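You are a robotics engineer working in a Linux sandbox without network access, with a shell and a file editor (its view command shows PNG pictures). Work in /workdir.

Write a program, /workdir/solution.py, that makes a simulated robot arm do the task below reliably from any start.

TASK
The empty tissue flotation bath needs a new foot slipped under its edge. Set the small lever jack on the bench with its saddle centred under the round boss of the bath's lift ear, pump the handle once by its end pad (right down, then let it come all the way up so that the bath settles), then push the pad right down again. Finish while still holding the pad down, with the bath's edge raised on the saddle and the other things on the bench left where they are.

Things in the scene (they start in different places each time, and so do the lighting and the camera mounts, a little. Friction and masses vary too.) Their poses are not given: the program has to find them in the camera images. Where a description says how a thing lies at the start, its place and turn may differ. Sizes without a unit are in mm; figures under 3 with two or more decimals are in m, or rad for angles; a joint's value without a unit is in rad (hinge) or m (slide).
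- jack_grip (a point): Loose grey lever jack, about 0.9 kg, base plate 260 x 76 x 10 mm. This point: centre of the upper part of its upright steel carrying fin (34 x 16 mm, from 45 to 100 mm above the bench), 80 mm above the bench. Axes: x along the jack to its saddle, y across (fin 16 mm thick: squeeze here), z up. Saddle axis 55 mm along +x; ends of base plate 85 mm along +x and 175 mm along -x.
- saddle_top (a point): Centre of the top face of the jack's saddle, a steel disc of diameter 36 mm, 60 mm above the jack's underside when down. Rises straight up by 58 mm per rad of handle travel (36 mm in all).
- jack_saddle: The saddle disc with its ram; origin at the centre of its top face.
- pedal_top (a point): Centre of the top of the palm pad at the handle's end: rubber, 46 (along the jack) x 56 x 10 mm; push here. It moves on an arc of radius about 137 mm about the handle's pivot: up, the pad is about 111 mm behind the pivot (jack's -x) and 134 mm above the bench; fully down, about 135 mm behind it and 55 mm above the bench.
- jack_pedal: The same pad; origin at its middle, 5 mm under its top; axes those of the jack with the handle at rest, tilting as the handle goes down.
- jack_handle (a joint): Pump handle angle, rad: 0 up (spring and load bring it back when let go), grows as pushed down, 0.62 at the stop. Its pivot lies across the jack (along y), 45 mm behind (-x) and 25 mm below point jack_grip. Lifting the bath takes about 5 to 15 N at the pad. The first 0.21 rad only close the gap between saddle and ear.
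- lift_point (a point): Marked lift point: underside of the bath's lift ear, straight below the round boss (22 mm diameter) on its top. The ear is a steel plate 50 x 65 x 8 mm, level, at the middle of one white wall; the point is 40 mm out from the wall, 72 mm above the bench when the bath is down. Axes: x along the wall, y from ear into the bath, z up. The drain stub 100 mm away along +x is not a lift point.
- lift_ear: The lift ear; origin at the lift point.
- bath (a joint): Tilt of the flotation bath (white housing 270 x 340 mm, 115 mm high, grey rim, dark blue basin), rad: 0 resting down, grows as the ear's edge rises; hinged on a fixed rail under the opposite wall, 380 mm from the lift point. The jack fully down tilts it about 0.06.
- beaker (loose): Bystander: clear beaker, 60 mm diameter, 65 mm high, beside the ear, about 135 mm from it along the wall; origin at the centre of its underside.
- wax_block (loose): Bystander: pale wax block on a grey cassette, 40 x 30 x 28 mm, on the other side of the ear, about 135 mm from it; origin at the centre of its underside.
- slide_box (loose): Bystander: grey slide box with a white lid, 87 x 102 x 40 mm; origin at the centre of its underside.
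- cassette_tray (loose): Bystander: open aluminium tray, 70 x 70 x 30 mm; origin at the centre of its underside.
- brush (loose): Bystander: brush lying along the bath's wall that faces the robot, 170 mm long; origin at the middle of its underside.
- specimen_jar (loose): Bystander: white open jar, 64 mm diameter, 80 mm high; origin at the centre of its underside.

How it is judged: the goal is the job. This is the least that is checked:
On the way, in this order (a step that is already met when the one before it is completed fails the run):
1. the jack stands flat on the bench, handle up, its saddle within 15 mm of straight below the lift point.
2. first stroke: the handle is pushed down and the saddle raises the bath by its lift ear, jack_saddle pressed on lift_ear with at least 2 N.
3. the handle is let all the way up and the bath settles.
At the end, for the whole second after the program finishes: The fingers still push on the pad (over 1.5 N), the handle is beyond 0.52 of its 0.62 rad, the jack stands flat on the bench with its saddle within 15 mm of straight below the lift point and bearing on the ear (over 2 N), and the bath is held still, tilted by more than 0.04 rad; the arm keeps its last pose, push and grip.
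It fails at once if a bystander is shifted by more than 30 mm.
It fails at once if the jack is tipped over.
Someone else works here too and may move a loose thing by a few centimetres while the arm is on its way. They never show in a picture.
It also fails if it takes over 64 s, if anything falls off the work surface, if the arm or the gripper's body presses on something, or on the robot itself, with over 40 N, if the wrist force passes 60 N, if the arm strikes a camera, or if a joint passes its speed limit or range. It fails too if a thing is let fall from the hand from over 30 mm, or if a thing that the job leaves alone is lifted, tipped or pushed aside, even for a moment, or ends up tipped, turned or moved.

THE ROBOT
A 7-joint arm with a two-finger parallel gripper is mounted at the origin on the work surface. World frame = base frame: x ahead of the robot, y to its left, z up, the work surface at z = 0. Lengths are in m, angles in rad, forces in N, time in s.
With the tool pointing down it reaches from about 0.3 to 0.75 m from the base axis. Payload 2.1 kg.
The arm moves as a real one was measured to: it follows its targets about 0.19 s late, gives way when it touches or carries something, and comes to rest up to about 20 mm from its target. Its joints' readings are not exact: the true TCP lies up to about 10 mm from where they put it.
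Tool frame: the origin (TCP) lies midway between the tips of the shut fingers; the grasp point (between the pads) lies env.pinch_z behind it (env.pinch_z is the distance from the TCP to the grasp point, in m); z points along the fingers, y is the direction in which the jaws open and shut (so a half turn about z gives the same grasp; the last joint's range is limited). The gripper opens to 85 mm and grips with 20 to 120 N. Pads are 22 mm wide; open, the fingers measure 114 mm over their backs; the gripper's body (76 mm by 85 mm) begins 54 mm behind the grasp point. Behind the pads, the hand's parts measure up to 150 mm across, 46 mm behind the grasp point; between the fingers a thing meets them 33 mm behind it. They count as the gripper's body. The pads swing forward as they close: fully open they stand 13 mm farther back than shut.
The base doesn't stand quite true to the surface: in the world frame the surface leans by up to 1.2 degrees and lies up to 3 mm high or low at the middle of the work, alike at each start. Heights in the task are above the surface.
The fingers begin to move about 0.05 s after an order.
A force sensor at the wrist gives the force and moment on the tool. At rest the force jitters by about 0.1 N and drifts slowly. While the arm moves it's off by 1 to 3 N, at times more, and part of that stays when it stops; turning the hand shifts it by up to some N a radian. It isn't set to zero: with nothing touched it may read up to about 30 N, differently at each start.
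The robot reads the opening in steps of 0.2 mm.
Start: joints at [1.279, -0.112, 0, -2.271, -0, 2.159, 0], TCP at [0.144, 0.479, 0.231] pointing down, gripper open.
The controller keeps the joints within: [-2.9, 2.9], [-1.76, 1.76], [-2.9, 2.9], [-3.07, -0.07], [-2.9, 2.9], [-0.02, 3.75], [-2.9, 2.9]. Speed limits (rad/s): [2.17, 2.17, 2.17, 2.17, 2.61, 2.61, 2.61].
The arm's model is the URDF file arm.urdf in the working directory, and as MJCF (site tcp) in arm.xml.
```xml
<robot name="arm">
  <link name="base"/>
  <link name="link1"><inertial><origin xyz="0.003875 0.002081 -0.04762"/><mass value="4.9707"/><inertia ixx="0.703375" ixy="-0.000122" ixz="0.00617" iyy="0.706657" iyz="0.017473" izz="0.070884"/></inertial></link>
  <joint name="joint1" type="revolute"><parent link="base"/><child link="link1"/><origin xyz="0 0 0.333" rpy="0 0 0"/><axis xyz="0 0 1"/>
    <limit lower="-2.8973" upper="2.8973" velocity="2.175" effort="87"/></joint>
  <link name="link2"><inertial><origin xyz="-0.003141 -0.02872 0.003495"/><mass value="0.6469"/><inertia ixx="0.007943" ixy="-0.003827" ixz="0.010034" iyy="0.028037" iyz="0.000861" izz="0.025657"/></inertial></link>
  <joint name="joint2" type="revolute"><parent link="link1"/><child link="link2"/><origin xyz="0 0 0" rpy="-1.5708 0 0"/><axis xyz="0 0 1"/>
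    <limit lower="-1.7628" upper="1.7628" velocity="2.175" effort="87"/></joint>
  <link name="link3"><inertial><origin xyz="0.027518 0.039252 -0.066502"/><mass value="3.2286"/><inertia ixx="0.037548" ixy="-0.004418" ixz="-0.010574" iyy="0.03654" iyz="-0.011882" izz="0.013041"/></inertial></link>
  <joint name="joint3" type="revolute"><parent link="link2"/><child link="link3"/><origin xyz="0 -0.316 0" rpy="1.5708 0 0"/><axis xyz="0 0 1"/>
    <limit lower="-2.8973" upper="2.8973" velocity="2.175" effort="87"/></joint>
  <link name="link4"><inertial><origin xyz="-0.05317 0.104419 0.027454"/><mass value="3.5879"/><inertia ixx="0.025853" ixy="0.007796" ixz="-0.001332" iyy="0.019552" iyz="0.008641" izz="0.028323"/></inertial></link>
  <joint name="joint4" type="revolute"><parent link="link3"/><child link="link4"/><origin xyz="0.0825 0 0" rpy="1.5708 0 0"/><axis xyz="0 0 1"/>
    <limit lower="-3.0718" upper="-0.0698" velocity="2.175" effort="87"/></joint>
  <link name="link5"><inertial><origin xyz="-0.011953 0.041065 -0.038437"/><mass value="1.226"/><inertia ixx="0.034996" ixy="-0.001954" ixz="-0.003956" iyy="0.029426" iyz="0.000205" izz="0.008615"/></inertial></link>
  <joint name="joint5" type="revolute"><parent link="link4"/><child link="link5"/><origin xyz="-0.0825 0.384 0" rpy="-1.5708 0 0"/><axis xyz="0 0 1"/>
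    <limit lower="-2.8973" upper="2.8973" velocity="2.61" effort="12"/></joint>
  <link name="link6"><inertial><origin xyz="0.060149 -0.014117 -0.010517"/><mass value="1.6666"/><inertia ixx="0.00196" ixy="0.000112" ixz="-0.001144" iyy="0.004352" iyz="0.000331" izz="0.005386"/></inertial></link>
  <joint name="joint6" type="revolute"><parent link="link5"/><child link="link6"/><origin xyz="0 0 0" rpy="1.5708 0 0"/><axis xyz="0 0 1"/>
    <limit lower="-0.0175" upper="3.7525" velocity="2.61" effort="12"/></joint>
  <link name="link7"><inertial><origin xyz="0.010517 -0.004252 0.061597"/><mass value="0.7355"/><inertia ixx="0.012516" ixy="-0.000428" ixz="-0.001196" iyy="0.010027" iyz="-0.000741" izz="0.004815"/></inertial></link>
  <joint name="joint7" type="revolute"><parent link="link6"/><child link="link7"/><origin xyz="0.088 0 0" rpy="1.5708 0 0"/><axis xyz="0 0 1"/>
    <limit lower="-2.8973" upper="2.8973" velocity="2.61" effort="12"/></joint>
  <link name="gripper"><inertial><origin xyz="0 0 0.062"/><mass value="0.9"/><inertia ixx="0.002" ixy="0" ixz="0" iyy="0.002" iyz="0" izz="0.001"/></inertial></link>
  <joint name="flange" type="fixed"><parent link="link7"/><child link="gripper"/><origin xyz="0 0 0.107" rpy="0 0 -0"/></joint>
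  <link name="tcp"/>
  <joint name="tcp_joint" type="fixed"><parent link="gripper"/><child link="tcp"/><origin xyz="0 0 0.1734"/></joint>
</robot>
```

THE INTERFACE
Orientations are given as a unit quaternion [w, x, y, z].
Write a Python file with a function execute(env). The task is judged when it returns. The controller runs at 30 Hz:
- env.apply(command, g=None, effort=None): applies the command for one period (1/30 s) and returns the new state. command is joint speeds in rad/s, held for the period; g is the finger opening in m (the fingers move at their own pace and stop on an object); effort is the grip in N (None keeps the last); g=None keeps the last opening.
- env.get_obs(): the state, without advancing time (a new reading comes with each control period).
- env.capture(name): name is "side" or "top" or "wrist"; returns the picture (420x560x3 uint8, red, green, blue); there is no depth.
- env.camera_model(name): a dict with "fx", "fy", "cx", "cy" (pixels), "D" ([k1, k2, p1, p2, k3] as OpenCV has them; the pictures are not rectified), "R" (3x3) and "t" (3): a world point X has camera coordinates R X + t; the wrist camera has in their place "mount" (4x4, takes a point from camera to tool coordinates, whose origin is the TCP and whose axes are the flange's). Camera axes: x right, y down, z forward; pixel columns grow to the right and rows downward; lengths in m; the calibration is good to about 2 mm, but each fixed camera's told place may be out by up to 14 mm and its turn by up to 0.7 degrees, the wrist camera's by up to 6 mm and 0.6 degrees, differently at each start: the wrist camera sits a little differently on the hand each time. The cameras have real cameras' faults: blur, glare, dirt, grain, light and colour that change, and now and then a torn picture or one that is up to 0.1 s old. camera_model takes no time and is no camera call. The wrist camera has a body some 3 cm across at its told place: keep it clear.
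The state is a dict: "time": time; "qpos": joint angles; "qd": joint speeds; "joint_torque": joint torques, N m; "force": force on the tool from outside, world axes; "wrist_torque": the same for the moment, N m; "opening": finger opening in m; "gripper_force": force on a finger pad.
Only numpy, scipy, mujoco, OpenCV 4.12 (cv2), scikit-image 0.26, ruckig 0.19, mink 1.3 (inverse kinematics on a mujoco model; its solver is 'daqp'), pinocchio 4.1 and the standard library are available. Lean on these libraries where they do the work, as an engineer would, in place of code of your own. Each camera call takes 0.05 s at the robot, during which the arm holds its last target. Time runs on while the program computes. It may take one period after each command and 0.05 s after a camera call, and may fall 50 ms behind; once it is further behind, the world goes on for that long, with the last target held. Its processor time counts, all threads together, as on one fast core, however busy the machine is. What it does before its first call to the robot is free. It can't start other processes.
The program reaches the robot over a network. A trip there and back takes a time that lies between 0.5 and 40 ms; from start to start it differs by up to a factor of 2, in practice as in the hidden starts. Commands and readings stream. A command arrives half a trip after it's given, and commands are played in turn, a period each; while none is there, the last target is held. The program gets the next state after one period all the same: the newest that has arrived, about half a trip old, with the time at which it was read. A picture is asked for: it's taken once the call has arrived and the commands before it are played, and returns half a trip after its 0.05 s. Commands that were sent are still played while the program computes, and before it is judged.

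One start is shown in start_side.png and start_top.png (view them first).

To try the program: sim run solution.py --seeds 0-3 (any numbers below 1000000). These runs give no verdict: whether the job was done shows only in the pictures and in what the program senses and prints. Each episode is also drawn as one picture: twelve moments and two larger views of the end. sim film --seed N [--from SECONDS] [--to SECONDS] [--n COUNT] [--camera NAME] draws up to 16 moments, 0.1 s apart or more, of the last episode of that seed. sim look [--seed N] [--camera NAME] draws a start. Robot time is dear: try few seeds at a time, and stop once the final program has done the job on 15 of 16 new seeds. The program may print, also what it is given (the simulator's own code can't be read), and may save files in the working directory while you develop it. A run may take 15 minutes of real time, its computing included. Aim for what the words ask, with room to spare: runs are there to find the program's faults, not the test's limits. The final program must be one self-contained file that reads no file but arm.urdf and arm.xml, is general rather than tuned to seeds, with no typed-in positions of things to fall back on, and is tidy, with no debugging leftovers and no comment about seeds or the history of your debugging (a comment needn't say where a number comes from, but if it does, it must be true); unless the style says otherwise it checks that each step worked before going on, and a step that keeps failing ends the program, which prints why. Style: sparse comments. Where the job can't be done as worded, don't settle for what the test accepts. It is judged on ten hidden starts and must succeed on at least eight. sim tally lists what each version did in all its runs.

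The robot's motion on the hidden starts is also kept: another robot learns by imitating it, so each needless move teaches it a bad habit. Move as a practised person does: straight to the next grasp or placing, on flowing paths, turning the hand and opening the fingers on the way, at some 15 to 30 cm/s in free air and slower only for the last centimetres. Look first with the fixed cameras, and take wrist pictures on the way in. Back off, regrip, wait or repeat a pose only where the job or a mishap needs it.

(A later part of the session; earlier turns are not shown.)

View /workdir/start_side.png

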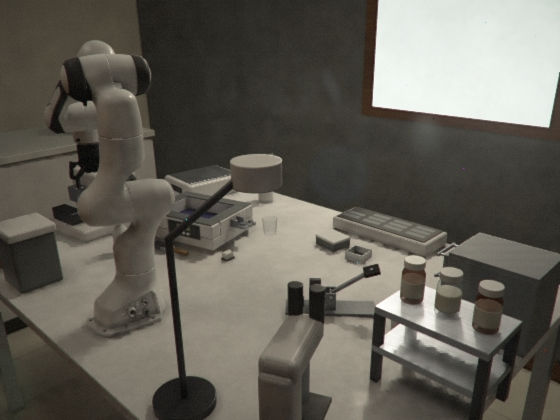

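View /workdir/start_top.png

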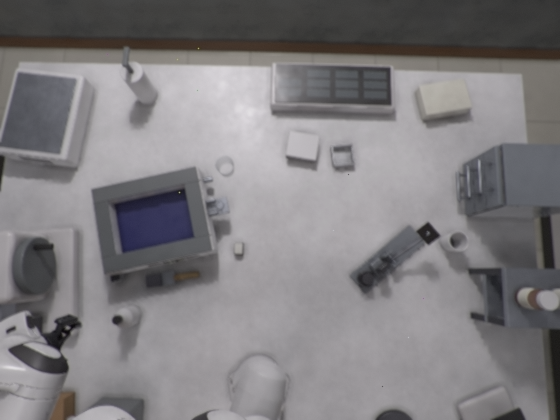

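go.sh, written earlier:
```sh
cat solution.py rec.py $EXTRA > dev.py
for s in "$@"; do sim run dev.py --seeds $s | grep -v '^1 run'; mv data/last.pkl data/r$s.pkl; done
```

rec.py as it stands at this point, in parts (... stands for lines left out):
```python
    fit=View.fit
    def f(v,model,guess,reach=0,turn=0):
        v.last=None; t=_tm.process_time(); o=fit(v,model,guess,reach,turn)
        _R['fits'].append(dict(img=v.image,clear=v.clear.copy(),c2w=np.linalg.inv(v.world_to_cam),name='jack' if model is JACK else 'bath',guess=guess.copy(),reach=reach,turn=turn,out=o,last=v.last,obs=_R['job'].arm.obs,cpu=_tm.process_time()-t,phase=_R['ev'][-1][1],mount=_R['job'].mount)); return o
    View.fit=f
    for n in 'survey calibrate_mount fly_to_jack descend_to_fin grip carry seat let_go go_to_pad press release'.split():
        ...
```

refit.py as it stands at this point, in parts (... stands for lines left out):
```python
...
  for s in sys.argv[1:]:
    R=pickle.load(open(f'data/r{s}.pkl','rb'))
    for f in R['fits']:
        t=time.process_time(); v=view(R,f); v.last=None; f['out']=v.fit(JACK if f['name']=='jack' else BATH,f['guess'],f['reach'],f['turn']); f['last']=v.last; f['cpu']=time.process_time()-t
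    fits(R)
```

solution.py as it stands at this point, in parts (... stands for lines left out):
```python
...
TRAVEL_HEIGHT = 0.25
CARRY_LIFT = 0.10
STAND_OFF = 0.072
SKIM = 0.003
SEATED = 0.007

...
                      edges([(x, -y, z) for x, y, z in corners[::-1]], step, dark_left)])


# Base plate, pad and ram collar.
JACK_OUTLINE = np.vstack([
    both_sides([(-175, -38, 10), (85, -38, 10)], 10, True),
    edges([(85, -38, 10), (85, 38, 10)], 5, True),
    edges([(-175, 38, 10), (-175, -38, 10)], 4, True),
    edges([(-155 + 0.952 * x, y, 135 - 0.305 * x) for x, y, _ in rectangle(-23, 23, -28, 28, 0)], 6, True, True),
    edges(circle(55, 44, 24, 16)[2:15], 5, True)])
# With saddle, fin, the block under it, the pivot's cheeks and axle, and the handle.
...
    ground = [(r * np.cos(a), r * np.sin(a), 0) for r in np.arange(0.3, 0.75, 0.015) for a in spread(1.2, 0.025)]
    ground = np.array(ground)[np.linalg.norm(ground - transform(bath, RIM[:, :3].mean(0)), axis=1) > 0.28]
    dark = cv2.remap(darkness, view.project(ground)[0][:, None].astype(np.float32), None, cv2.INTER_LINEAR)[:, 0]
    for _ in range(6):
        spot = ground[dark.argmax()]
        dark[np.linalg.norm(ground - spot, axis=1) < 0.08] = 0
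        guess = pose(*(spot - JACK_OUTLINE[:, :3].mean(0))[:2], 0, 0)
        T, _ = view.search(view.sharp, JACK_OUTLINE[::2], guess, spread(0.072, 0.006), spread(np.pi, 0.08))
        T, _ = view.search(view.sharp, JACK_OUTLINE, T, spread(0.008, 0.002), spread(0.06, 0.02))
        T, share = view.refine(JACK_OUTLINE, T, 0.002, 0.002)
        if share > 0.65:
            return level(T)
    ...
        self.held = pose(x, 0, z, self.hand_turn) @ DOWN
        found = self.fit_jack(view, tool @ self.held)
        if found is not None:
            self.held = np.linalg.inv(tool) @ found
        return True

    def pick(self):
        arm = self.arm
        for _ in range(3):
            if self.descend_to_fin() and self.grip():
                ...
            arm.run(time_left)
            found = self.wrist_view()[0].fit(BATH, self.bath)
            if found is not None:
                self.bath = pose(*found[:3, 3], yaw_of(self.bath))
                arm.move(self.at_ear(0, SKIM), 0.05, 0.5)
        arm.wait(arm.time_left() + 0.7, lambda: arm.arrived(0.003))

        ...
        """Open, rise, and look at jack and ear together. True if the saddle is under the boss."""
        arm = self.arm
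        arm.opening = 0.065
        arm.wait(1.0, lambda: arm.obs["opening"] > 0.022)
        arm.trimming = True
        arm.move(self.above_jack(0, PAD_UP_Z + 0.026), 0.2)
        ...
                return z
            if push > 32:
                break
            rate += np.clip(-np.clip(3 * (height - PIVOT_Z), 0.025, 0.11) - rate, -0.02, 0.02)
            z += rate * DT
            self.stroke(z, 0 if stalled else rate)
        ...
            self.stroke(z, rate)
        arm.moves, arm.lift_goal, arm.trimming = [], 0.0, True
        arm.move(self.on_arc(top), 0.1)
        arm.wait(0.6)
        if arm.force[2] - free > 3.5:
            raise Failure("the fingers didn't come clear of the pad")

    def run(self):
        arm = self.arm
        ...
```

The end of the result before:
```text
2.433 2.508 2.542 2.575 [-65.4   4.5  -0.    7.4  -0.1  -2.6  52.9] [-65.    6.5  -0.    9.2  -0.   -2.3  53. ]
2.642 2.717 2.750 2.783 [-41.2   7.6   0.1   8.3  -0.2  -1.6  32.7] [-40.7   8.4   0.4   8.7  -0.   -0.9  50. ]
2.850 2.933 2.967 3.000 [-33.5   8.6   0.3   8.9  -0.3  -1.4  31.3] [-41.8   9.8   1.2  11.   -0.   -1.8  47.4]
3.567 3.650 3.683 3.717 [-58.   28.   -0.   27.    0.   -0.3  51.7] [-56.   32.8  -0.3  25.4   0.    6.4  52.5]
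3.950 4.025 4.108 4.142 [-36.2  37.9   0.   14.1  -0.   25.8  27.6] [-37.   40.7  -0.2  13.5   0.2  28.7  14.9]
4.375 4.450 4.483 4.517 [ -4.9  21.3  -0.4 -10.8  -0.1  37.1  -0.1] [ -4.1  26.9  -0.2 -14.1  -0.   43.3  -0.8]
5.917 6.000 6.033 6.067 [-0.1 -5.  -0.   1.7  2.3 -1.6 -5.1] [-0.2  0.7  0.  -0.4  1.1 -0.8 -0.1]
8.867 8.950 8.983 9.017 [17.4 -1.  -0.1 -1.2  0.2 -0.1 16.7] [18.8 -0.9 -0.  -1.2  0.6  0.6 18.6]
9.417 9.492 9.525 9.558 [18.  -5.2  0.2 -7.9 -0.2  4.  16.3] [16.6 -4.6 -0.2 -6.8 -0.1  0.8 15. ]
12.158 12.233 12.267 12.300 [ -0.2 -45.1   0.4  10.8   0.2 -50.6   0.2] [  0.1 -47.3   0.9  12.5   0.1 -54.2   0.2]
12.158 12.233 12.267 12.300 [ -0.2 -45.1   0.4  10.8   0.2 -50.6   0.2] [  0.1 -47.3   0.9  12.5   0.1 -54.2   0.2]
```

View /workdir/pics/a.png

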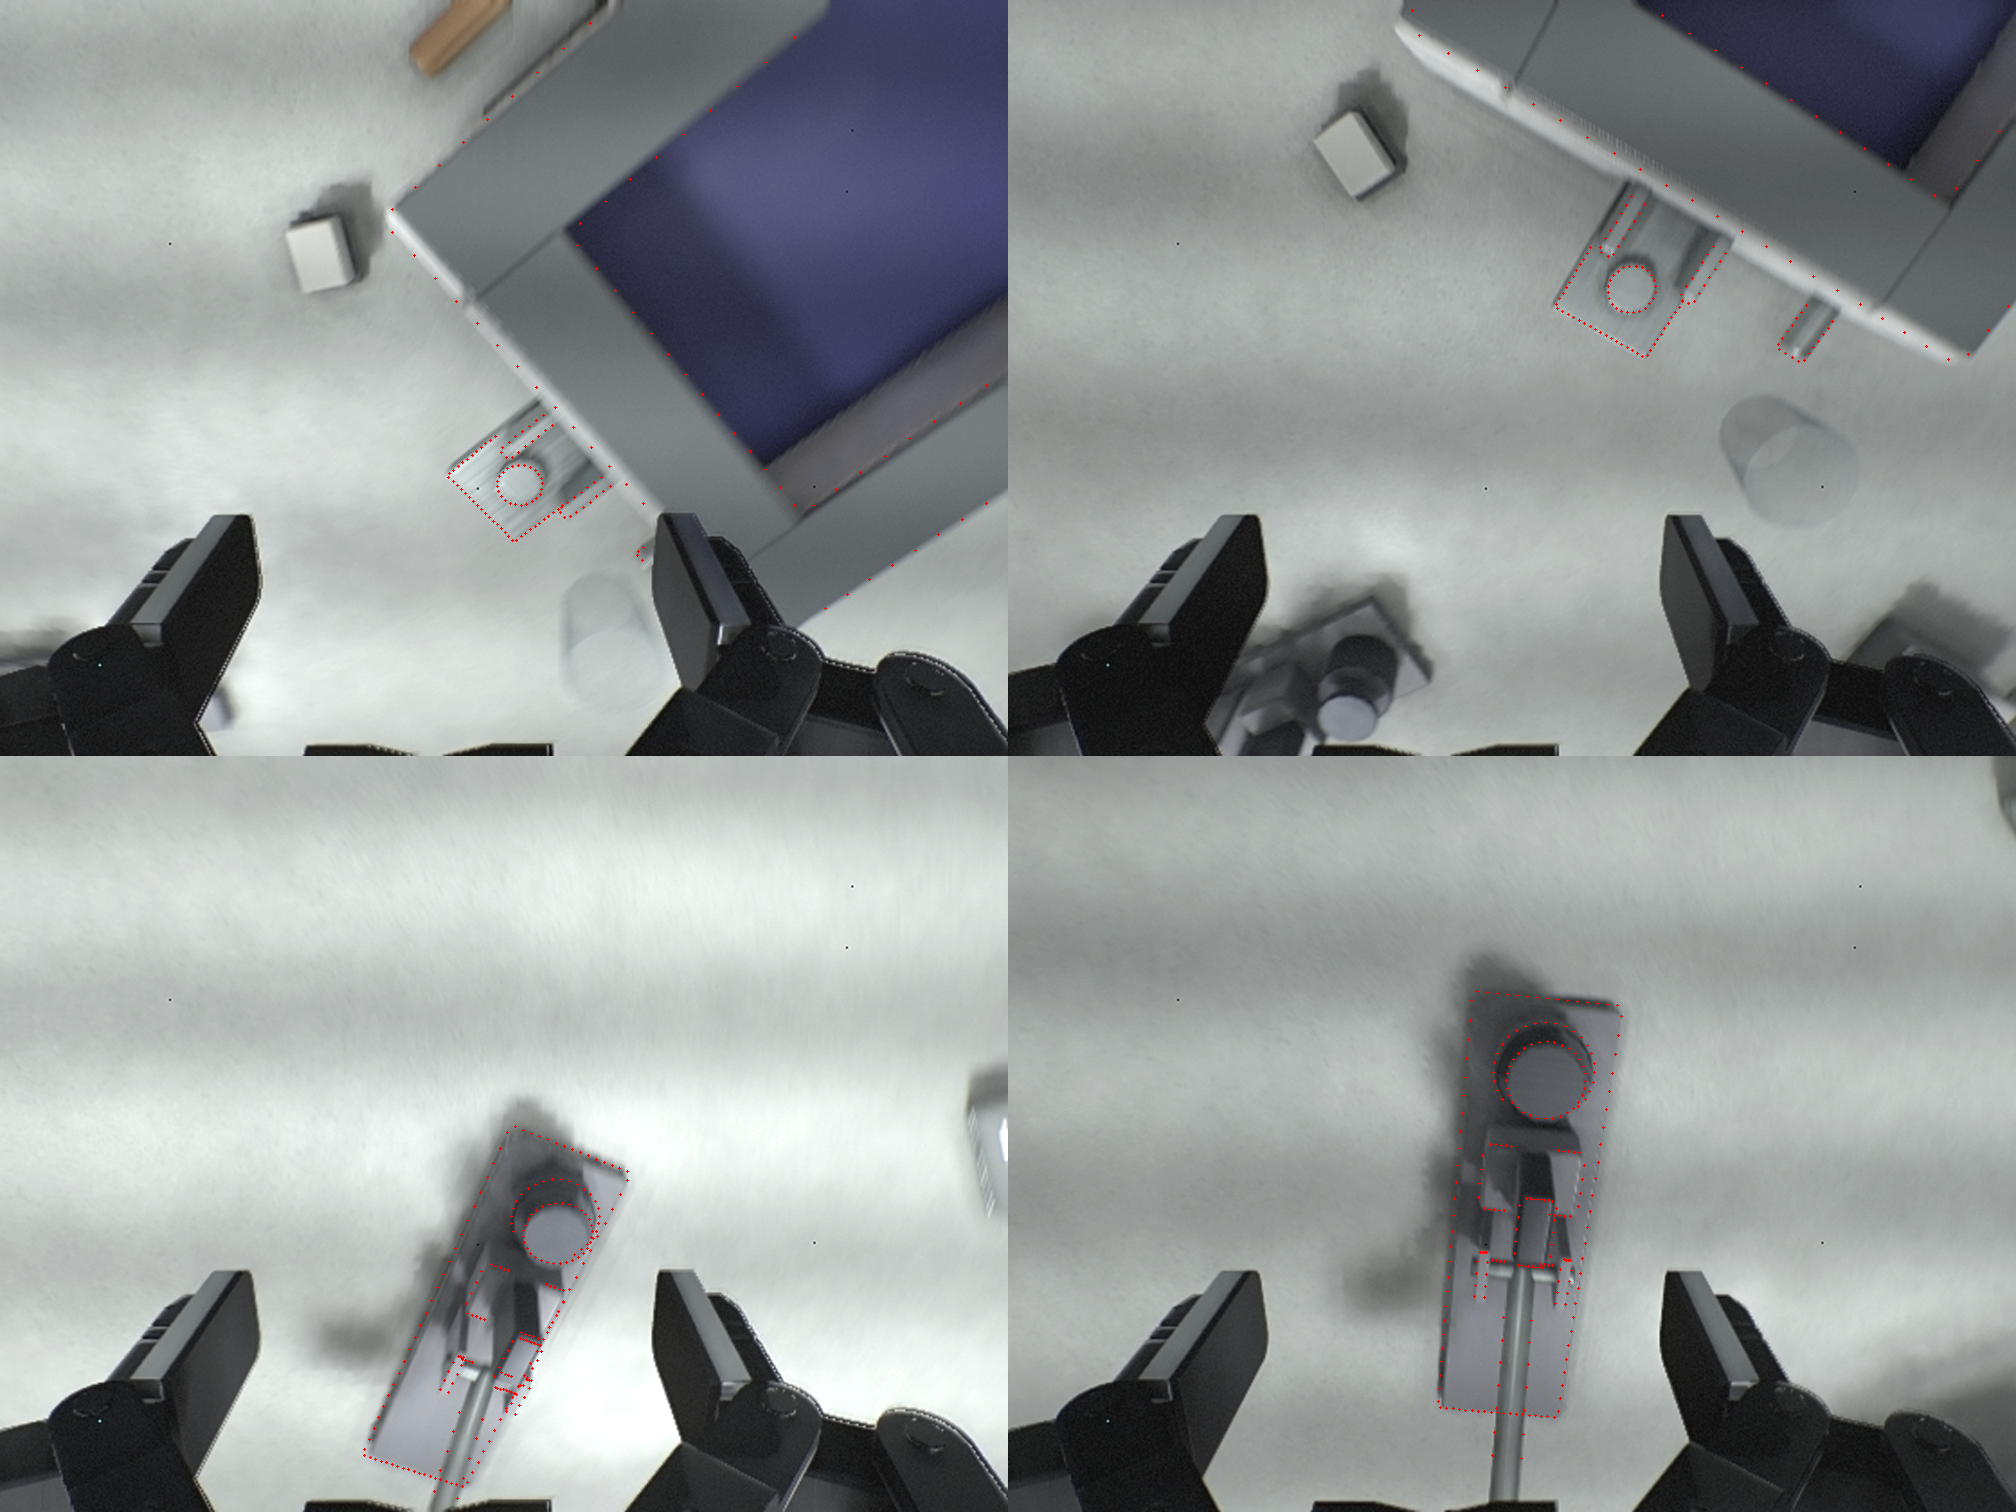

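```bash
cd /workdir; python - <<'E'
s=open('solution.py').read()
def rep(a,b):
    global s
    assert a in s,a
    s=s.replace(a,b)
rep("SKIM = 0.003","SKIM = 0.005")
rep("""# Base plate, pad and ram collar.
""","""PAD_CORNERS = [(-155 + 0.952 * x, y, 135 - 0.305 * x) for x, y, _ in rectangle(-23, 23, -28, 28, 0)]
PAD = edges(PAD_CORNERS, 1.5, True, closed=True)
# Base plate, pad and ram collar.
""")
rep("edges([(-155 + 0.952 * x, y, 135 - 0.305 * x) for x, y, _ in rectangle(-23, 23, -28, 28, 0)], 6, True, True),","edges(PAD_CORNERS, 6, True, closed=True),")
rep("""            self.held = np.linalg.inv(tool) @ found
        return True
""","""            self.held = np.linalg.inv(tool) @ found
        # The bench height at the jack is better known than the ear's from the sweep.
        self.bath[2, 3] += 0.7 * ((tool @ self.held)[2, 3] - self.bath[2, 3])
        return True
""")
rep("""                self.bath = pose(*found[:3, 3], yaw_of(self.bath))
                arm.move(self.at_ear""","""                self.bath[:2, 3] = found[:2, 3]
                arm.move(self.at_ear""")
rep('arm.obs["opening"] > 0.022','arm.obs["opening"] > 0.028')
rep("-np.clip(3 * (height - PIVOT_Z), 0.025, 0.11)","-np.clip(2.5 * (height + 0.2 * rate - PIVOT_Z - 0.004), 0.025, 0.12)")
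rep("""        arm.wait(0.6)
        if arm.force[2] - free > 3.5:
            raise Failure("the fingers didn't come clear of the pad")
""","""        for _ in range(6):
            arm.wait(0.4)
            pad = self.wrist_view()[0].fit(PAD, self.jack)
            if pad is not None and pad[2, 3] > self.jack[2, 3] - 0.008 and arm.force[2] - free < 3.5:
                return
        raise Failure("the handle didn't come all the way up")
""")
open('solution.py','w').write(s)
s=open('rec.py').read().replace("name='jack' if model is JACK else 'bath'","name='jack' if model is JACK else 'pad' if model is PAD else 'bath'"); open('rec.py','w').write(s)
for n in ('show.py','refit.py'):
    s=open(n).read().replace("JACK if f['name']=='jack' else BATH","globals()[f['name'].upper()]"); open(n,'w').write(s)
E
bash go.sh 0 3 8 13; for s in 3 8 13 0; do echo $s; python show.py $s; done
```

View /workdir/pics/b.png

View /workdir/pics/a.png

```text
seed 0: ran (21.05 s, 0.07 s of it while the program computed)
  peaks (forces smoothed over 0.04 s; joint_speed as a share of its limit): {'wrist_N': 14.59, 'joint_speed': 0.28}
  printed:
    A survey@0.0 calibr@0.0 fly_to@0.0 descen@3.2 grip@5.4 carry@5.9 seat@8.2 let_go@10.9 go_to_@11.8 press@12.7 releas@14.8 press@16.3 mis [array([-0.8,  0.2,  0. ])]
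seed 0 drawn, picture: /workdir/pics/film_20_0.png
seed 3: ran (21.72 s, 0.08 s of it while the program computed)
  peaks (forces smoothed over 0.04 s; joint_speed as a share of its limit): {'wrist_N': 13.52, 'joint_speed': 0.7}; upsets: ['jack was moved 25 mm at 3.8 s']
  printed:
    A survey@0.0 calibr@0.0 fly_to@0.0 descen@3.8 grip@5.9 carry@6.3 seat@8.9 let_go@11.4 go_to_@12.2 press@13.1 releas@15.3 press@16.8 mis [array([ 1.3, -1.5,  0. ])]
seed 3 drawn, picture: /workdir/pics/film_21_3.png
seed 8: ran (22.72 s, 0.07 s of it while the program computed)
  peaks (forces smoothed over 0.04 s; joint_speed as a share of its limit): {'wrist_N': 15.17, 'joint_speed': 0.66}; upsets: ['jack was moved 16 mm at 4.4 s']
  printed:
    A survey@0.0 calibr@0.0 fly_to@0.0 descen@3.4 grip@5.8 carry@6.3 seat@9.6 let_go@12.2 go_to_@13.0 press@13.9 releas@16.2 press@17.8 mis [array([ 5.8, -0.4,  0. ])]
seed 8 drawn, picture: /workdir/pics/film_22_8.png
seed 13: ran (42.69 s, 0.33 s of it while the program computed)
  peaks (forces smoothed over 0.04 s; joint_speed as a share of its limit): {'wrist_N': 13.92, 'joint_speed': 0.69}; upsets: ['jack was moved 32 mm at 4.1 s']
  printed:
    A survey@0.0 calibr@0.0 fly_to@0.0 descen@3.8 grip@6.0 carry@6.5 seat@9.2 let_go@11.8 descen@12.6 grip@14.4 descen@15.9 grip@18.4 descen@19.9 grip@21.6 seat@22.1 let_go@23.5 descen@24.5 grip@26.9 descen@28.4 grip@30.2 seat@30.7 let_go@32.4 go_to_@33.3 press@34.2 releas@36.2 press@37.8 mis [array([-2.3, 12.8,  0. ]), array([ 4.2, -7.8,  0. ]), array([1.7, 2.6, 0. ])]
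seed 13 drawn, picture: /workdir/pics/film_23_13.png
3
2.48 fly_to_j bath tcp [469.5 101.7 238. ] v0.28 guess [562.9   0.3   0.4] -> [567.9   5.7   9.1] [ 0.   0.4 10.3] 0.77  24ms
2.68 fly_to_j bath tcp [484.7  59.5 238.7] v0.19 guess [562.9   0.3   0.4] -> [570.3   2.8   0.9] [0.1 0.6 9.6] 0.76  28ms
2.88 fly_to_j bath tcp [494.8  26.  239.6] v0.18 guess [562.9   0.3   0.4] -> [565.4   1.9   4.7] [ 0.1  0.8 10.9] 0.79  32ms
4.12 descend_ jack tcp [ 510.9 -295.9  244.8] v0.28 guess [ 497.1 -389.3    5. ] -> [ 480.6 -378.5   -0.3] [   0.4   -0.2 -154.5] 0.84  60ms
4.49 descend_ jack tcp [ 495.3 -364.5  210.7] v0.23 guess [ 480.6 -378.5   -0.3] -> [ 477.  -378.9   -3.1] [   1.3   -0.2 -154.8] 0.87  55ms
4.86 descend_ jack tcp [ 476.6 -382.2  154.9] v0.17 guess [ 477.  -378.9   -3.1] -> [ 475.3 -375.5   -4.2] [   1.2   -0.  -154.8] 0.86  51ms
6.33 grip     jack tcp [ 475.  -374.5   56.2] v0.01 guess [ 474.8 -374.6   -4.2] -> [ 478.2 -374.1   -4.3] [  -0.1    0.2 -154. ] 0.80  23ms
9.63 seat     bath tcp [586.9 -92.8  63.1] v0.09 guess [567.9   2.8  -1.6] -> [558.3   2.7  -5.5] [-0.2 -0.1 10.4] 0.98  8ms
10.17 seat     bath tcp [571.8 -55.5  63.3] v0.08 guess [558.3   2.7  -1.6] -> [560.7   3.   -3.6] [-0.1 -0.4 11.4] 0.91  16ms
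12.20 let_go   bath tcp [571.1 -49.5 102.2] v0.22 guess [560.7   3.   -1.6] -> [561.3   2.4  -4. ] [-0.1 -0.3 10.8] 0.87  16ms
12.20 let_go   jack tcp [571.1 -49.5 102.2] v0.22 guess [572.1 -51.5  -1.2] -> [572.8 -52.9  -4.1] [ -0.5   0.7 100.4] 0.83  20ms
16.84 release  pad tcp [ 601.7 -206.3  150.5] v0.00 guess [572.8 -52.9  -1.2] -> [566.1 -58.6  -6. ] [  0.    0.  101.4] 0.99  8ms
8
1.82 fly_to_j bath tcp [364.7 240.4 233.8] v0.28 guess [488.2  86.4  -6.8] -> [502.5  93.2  -6.5] [-0.2 -0.6  3.5] 0.79  24ms
2.02 fly_to_j bath tcp [388.1 200.3 234. ] v0.20 guess [488.2  86.4  -6.8] -> [499.3  90.9   1.4] [0.6 0.2 3.6] 0.81  16ms
2.22 fly_to_j bath tcp [403.5 167.7 235.1] v0.18 guess [488.2  86.4  -6.8] -> [497.8  89.5   1.7] [ 0.2 -0.1  3.3] 0.83  32ms
3.78 descend_ jack tcp [ 469.1 -237.   244.8] v0.28 guess [ 465.6 -334.3    8.6] -> [ 467.9 -282.    16.7] [  0.    0.  -98.4] 0.36 REJ 44ms
4.15 descend_ jack tcp [ 463.1 -311.7  212.4] v0.24 guess [ 465.6 -334.3    8.6] -> [ 453.5 -347.5   -2.5] [  0.4  -0.7 -97.1] 0.90  60ms
4.52 descend_ jack tcp [ 459.4 -340.   158.5] v0.17 guess [ 453.5 -347.5   -2.5] -> [ 460.5 -332.1   -3.7] [  0.3  -0.5 -97. ] 0.91  36ms
4.88 descend_ jack tcp [ 454.6 -343.2  110.6] v0.08 guess [ 460.5 -332.1   -3.7] -> [ 460.7 -330.6   -4.8] [  0.4  -0.4 -96.8] 0.89  56ms
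6.28 grip     jack tcp [ 460.3 -331.1   55. ] v0.00 guess [ 460.1 -330.5   -4.8] -> [ 460.6 -328.5   -3.7] [  0.1  -0.1 -96.6] 0.90  12ms
10.38 seat     bath tcp [506.6  -5.3  61.9] v0.10 guess [499.3  90.9  -2.2] -> [489.6  86.   -7.6] [0.  0.1 5.5] 0.44 REJ 12ms
10.92 seat     bath tcp [505.4  31.9  61.8] v0.07 guess [499.3  90.9  -2.2] -> [493.4  88.5   1.3] [-0.  -0.1  3.2] 0.54  20ms
13.02 let_go   bath tcp [493.4  38.3 109.3] v0.22 guess [493.4  88.5  -2.2] -> [488.1  86.6   0.6] [-0.6 -0.2  3.2] 0.86  12ms
13.02 let_go   jack tcp [493.4  38.3 109.3] v0.22 guess [495.2  35.8   1. ] -> [496.6  31.7  -6.7] [-1.   0.  92.8] 0.80  12ms
17.75 release  pad tcp [ 503.5 -124.3  152.3] v0.00 guess [496.6  31.7   1. ] -> [489.2  26.9  -6.8] [-0.   0.  94.6] 0.99  20ms
13
2.27 fly_to_j bath tcp [502.  231.3 236.3] v0.28 guess [612.1 131.    4.9] -> [612.8 115.8   5.3] [-0.1 -0.1 16.3] 0.77  28ms
2.48 fly_to_j bath tcp [525.9 192.4 237.3] v0.18 guess [612.1 131.    4.9] -> [609.  113.5   6.4] [-0.3  0.7 16.1] 0.76  34ms
2.70 fly_to_j bath tcp [541.9 160.5 238.5] v0.18 guess [612.1 131.    4.9] -> [608.1 111.5   5.1] [-0.   0.8 16.1] 0.77  24ms
4.18 descend_ jack tcp [ 563.7 -220.4  245. ] v0.29 guess [ 535.7 -328.7    0.9] -> [ 515.8 -366.6   -7.8] [   0.3    0.2 -138.9] 0.70  48ms
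4.57 descend_ jack tcp [ 543.4 -298.7  211.3] v0.29 guess [ 515.8 -366.6   -7.8] -> [ 510.  -366.2   -1.5] [   1.2   -0.7 -139.1] 0.85  60ms
4.95 descend_ jack tcp [ 517.6 -355.9  154. ] v0.19 guess [ 510.  -366.2   -1.5] -> [ 506.9 -362.8   -4.2] [   1.    -0.5 -138.9] 0.87  43ms
6.50 grip     jack tcp [ 506.6 -361.6   55.2] v0.02 guess [ 505.4 -361.1   -4.2] -> [ 509.1 -358.2   -3.5] [  -0.4   -0.2 -138.1] 0.92  16ms
10.01 seat     bath tcp [637.5  20.9  61.9] v0.10 guess [609.  113.5  -0.8] -> [600.  112.8  -4.3] [-0.1 -0.2 16.1] 0.95  12ms
10.55 seat     bath tcp [618.4  57.9  62. ] v0.08 guess [600.  112.8  -0.8] -> [602.2 113.2  -1.1] [-0.1 -0.4 16.5] 0.79  20ms
12.62 let_go   bath tcp [615.   64.4 106.8] v0.23 guess [602.2 113.2  -0.8] -> [603.8 112.6  -1.6] [-0.4 -0.6 15.8] 0.85  20ms
12.62 let_go   jack tcp [615.   64.4 106.8] v0.23 guess [616.3  61.7   2. ] -> [612.8  71.3  11.3] [  0.1  -0.5 105.6] 0.61  20ms
13.01 descend_ jack tcp [616.4  62.9 157.7] v0.01 guess [612.8  71.3   2. ] -> [613.4  82.7   2.1] [ -0.9   0.1 105.4] 0.60  74ms
13.44 descend_ jack tcp [613.8  69.4 132.4] v0.13 guess [613.4  82.7   2.1] -> [612.7  81.6  -3.2] [ -0.8   0.6 105.4] 0.66  52ms
16.26 descend_ jack tcp [611.4  81.3 198.4] v0.06 guess [612.7  81.6  -3.2] -> [620.   60.    1.9] [ -1.    0.6 105.2] 0.89  55ms
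16.64 descend_ jack tcp [613.8  78.9 161.7] v0.16 guess [620.   60.    1.9] -> [638.6  -8.4  -0.1] [ -0.2  -0.1 105.1] 0.37 REJ 64ms
17.02 descend_ jack tcp [620.   61.6 118.2] v0.09 guess [620.   60.    1.9] -> [612.1  83.5  -0.5] [ -0.4   0.  105.4] 0.60  67ms
17.45 descend_ jack tcp [619.5  61.7 109.4] v0.04 guess [612.1  83.5  -0.5] -> [609.5  87.4   6.7] [ -0.4  -0.6 105.8] 0.57  60ms
20.23 descend_ jack tcp [609.3  87.7 208.8] v0.06 guess [609.5  87.4   6.7] -> [621.4  57.4  -2.2] [ -1.    1.2 105.2] 0.83  50ms
20.60 descend_ jack tcp [611.1  84.1 171.2] v0.18 guess [621.4  57.4  -2.2] -> [620.2  60.5   1.8] [ -1.1   0.7 105.2] 0.87  44ms
22.11 grip     jack tcp [619.3  61.   61.6] v0.02 guess [618.6  60.    1.8] -> [616.4  68.2   5. ] [  0.3  -0.3 105.7] 0.70  12ms
22.19 seat     bath tcp [619.3  61.   61.6] v0.00 guess [603.8 112.6   4.1] -> [602.  113.7  -2.2] [ 0.2 -0.5 16.5] 0.81  20ms
22.61 seat     bath tcp [619.8  60.3  63.2] v0.02 guess [602.  113.7   4.1] -> [602.7 113.4  -1.3] [ 0.  -0.5 16. ] 0.79  12ms
24.46 let_go   bath tcp [621.5  56.6 114.7] v0.24 guess [602.7 113.4   4.1] -> [603.6 112.8   0.1] [-0.  -0.7 16.3] 0.85  20ms
24.46 let_go   jack tcp [621.5  56.6 114.7] v0.24 guess [621.3  60.7   5.6] -> [624.8  53.6  -0.9] [ -1.    0.  105.9] 0.87  16ms
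24.84 descend_ jack tcp [622.2  59.5 161.2] v0.01 guess [624.8  53.6   5.6] -> [617.5  85.3   1. ] [ -0.7   0.2 105.8] 0.61  52ms
25.23 descend_ jack tcp [622.   60.3 135. ] v0.13 guess [617.5  85.3   1. ] -> [626.   52.9  -0.8] [ -1.1   0.9 105.8] 0.87  64ms
25.60 descend_ jack tcp [618.4  76.3 110.7] v0.01 guess [626.   52.9  -0.8] -> [618.2  80.2  -0.8] [ -0.5  -0.  106. ] 0.61  36ms
25.98 descend_ jack tcp [622.   62.6 110.1] v0.02 guess [618.2  80.2  -0.8] -> [615.8  86.3  -0.3] [ -0.4  -0.1 105.9] 0.56  36ms
28.75 descend_ jack tcp [613.5  86.3 201. ] v0.05 guess [615.8  86.3  -0.3] -> [628.   53.    2.9] [ -1.1   0.2 105.7] 0.85  71ms
29.18 descend_ jack tcp [616.9  83.6 164.4] v0.17 guess [628.   53.    2.9] -> [627.9  52.6  -1.4] [ -1.2   1.  105.7] 0.86  35ms
30.73 grip     jack tcp [627.6  52.2  58.3] v0.02 guess [626.4  52.2  -1.4] -> [626.9  54.4  -2.8] [  0.4  -0.3 106.1] 0.80  12ms
30.81 seat     bath tcp [627.7  52.2  58.4] v0.00 guess [603.6 112.8  -0.3] -> [602.2 113.5  -1.4] [ 0.2 -0.6 16.9] 0.83  20ms
31.29 seat     bath tcp [623.2  56.5  61.8] v0.05 guess [602.2 113.5  -0.3] -> [602.2 113.7  -1.2] [ 0.2 -0.6 16.9] 0.81  20ms
33.31 let_go   bath tcp [619.5  61.4 107.4] v0.23 guess [602.2 113.7  -0.3] -> [603.7 113.    0.2] [ 0.  -0.6 16.2] 0.86  20ms
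33.31 let_go   jack tcp [619.5  61.4 107.4] v0.23 guess [620.3  62.7  -2.4] -> [620.2  63.2   0.3] [ -1.1   0.7 106.4] 0.89  12ms
37.82 release  pad tcp [664.8 -88.5 149. ] v0.00 guess [620.2  63.2  -2.4] -> [613.7  56.1  -4.3] [  0.    0.  107.4] 0.95  14ms
0
2.38 fly_to_j bath tcp [465.4 141.4 239.9] v0.28 guess [514.6 157.   -2.1] -> [515.6 150.3  -1.7] [ 0.3  0.1 14.6] 0.72  27ms
2.59 fly_to_j bath tcp [475.   97.3 242.3] v0.17 guess [514.6 157.   -2.1] -> [517.1 140.4  -5.3] [ 0.1 -0.3 11.8] 0.83  28ms
2.80 fly_to_j bath tcp [479.1  63.  243.4] v0.17 guess [514.6 157.   -2.1] -> [511.6 148.9  -7.6] [-0.  -0.1 13.9] 0.91  24ms
3.58 descend_ jack tcp [ 463.1 -129.3  244. ] v0.28 guess [ 439.6 -228.2   -2.6] -> [ 438.5 -229.9    5.7] [-0.4  0.  55.4] 0.77  51ms
3.96 descend_ jack tcp [ 444.6 -200.   216.2] v0.23 guess [ 438.5 -229.9    5.7] -> [ 435.2 -232.5   -1.4] [-0.6  0.2 54.9] 0.83  56ms
4.33 descend_ jack tcp [ 436.3 -230.8  166.8] v0.19 guess [ 435.2 -232.5   -1.4] -> [ 433.  -231.9   -3.6] [-0.6  0.6 54.9] 0.88  68ms
5.88 grip     jack tcp [ 432.2 -230.9   56.5] v0.02 guess [ 431.1 -230.5   -3.6] -> [ 433.5 -227.7   -5.6] [ 0.3  0.4 55.2] 0.85  23ms
8.99 seat     bath tcp [540.5  47.8  59.9] v0.10 guess [515.6 148.9  -5.5] -> [505.4 151.9  -5.6] [-0.1  0.  13.9] 0.83  10ms
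9.54 seat     bath tcp [522.3  88.4  60. ] v0.09 guess [505.4 151.9  -5.5] -> [507.5 152.2  -2.9] [-0.1 -0.1 15.4] 0.83  15ms
11.78 let_go   bath tcp [521.5  95.3 103.6] v0.21 guess [507.5 152.2  -5.5] -> [509.4 150.7  -3.7] [-0.  -0.4 14.4] 0.84  20ms
11.78 let_go   jack tcp [521.5  95.3 103.6] v0.21 guess [522.2  98.8  -2.7] -> [521.7  97.2  -2.8] [ -0.6   1.1 103.7] 0.91  20ms
16.29 release  pad tcp [558.1 -55.3 148.3] v0.00 guess [521.7  97.2  -2.7] -> [516.7  92.3  -5.6] [ -0.    0.  104.5] 0.96  18ms
```

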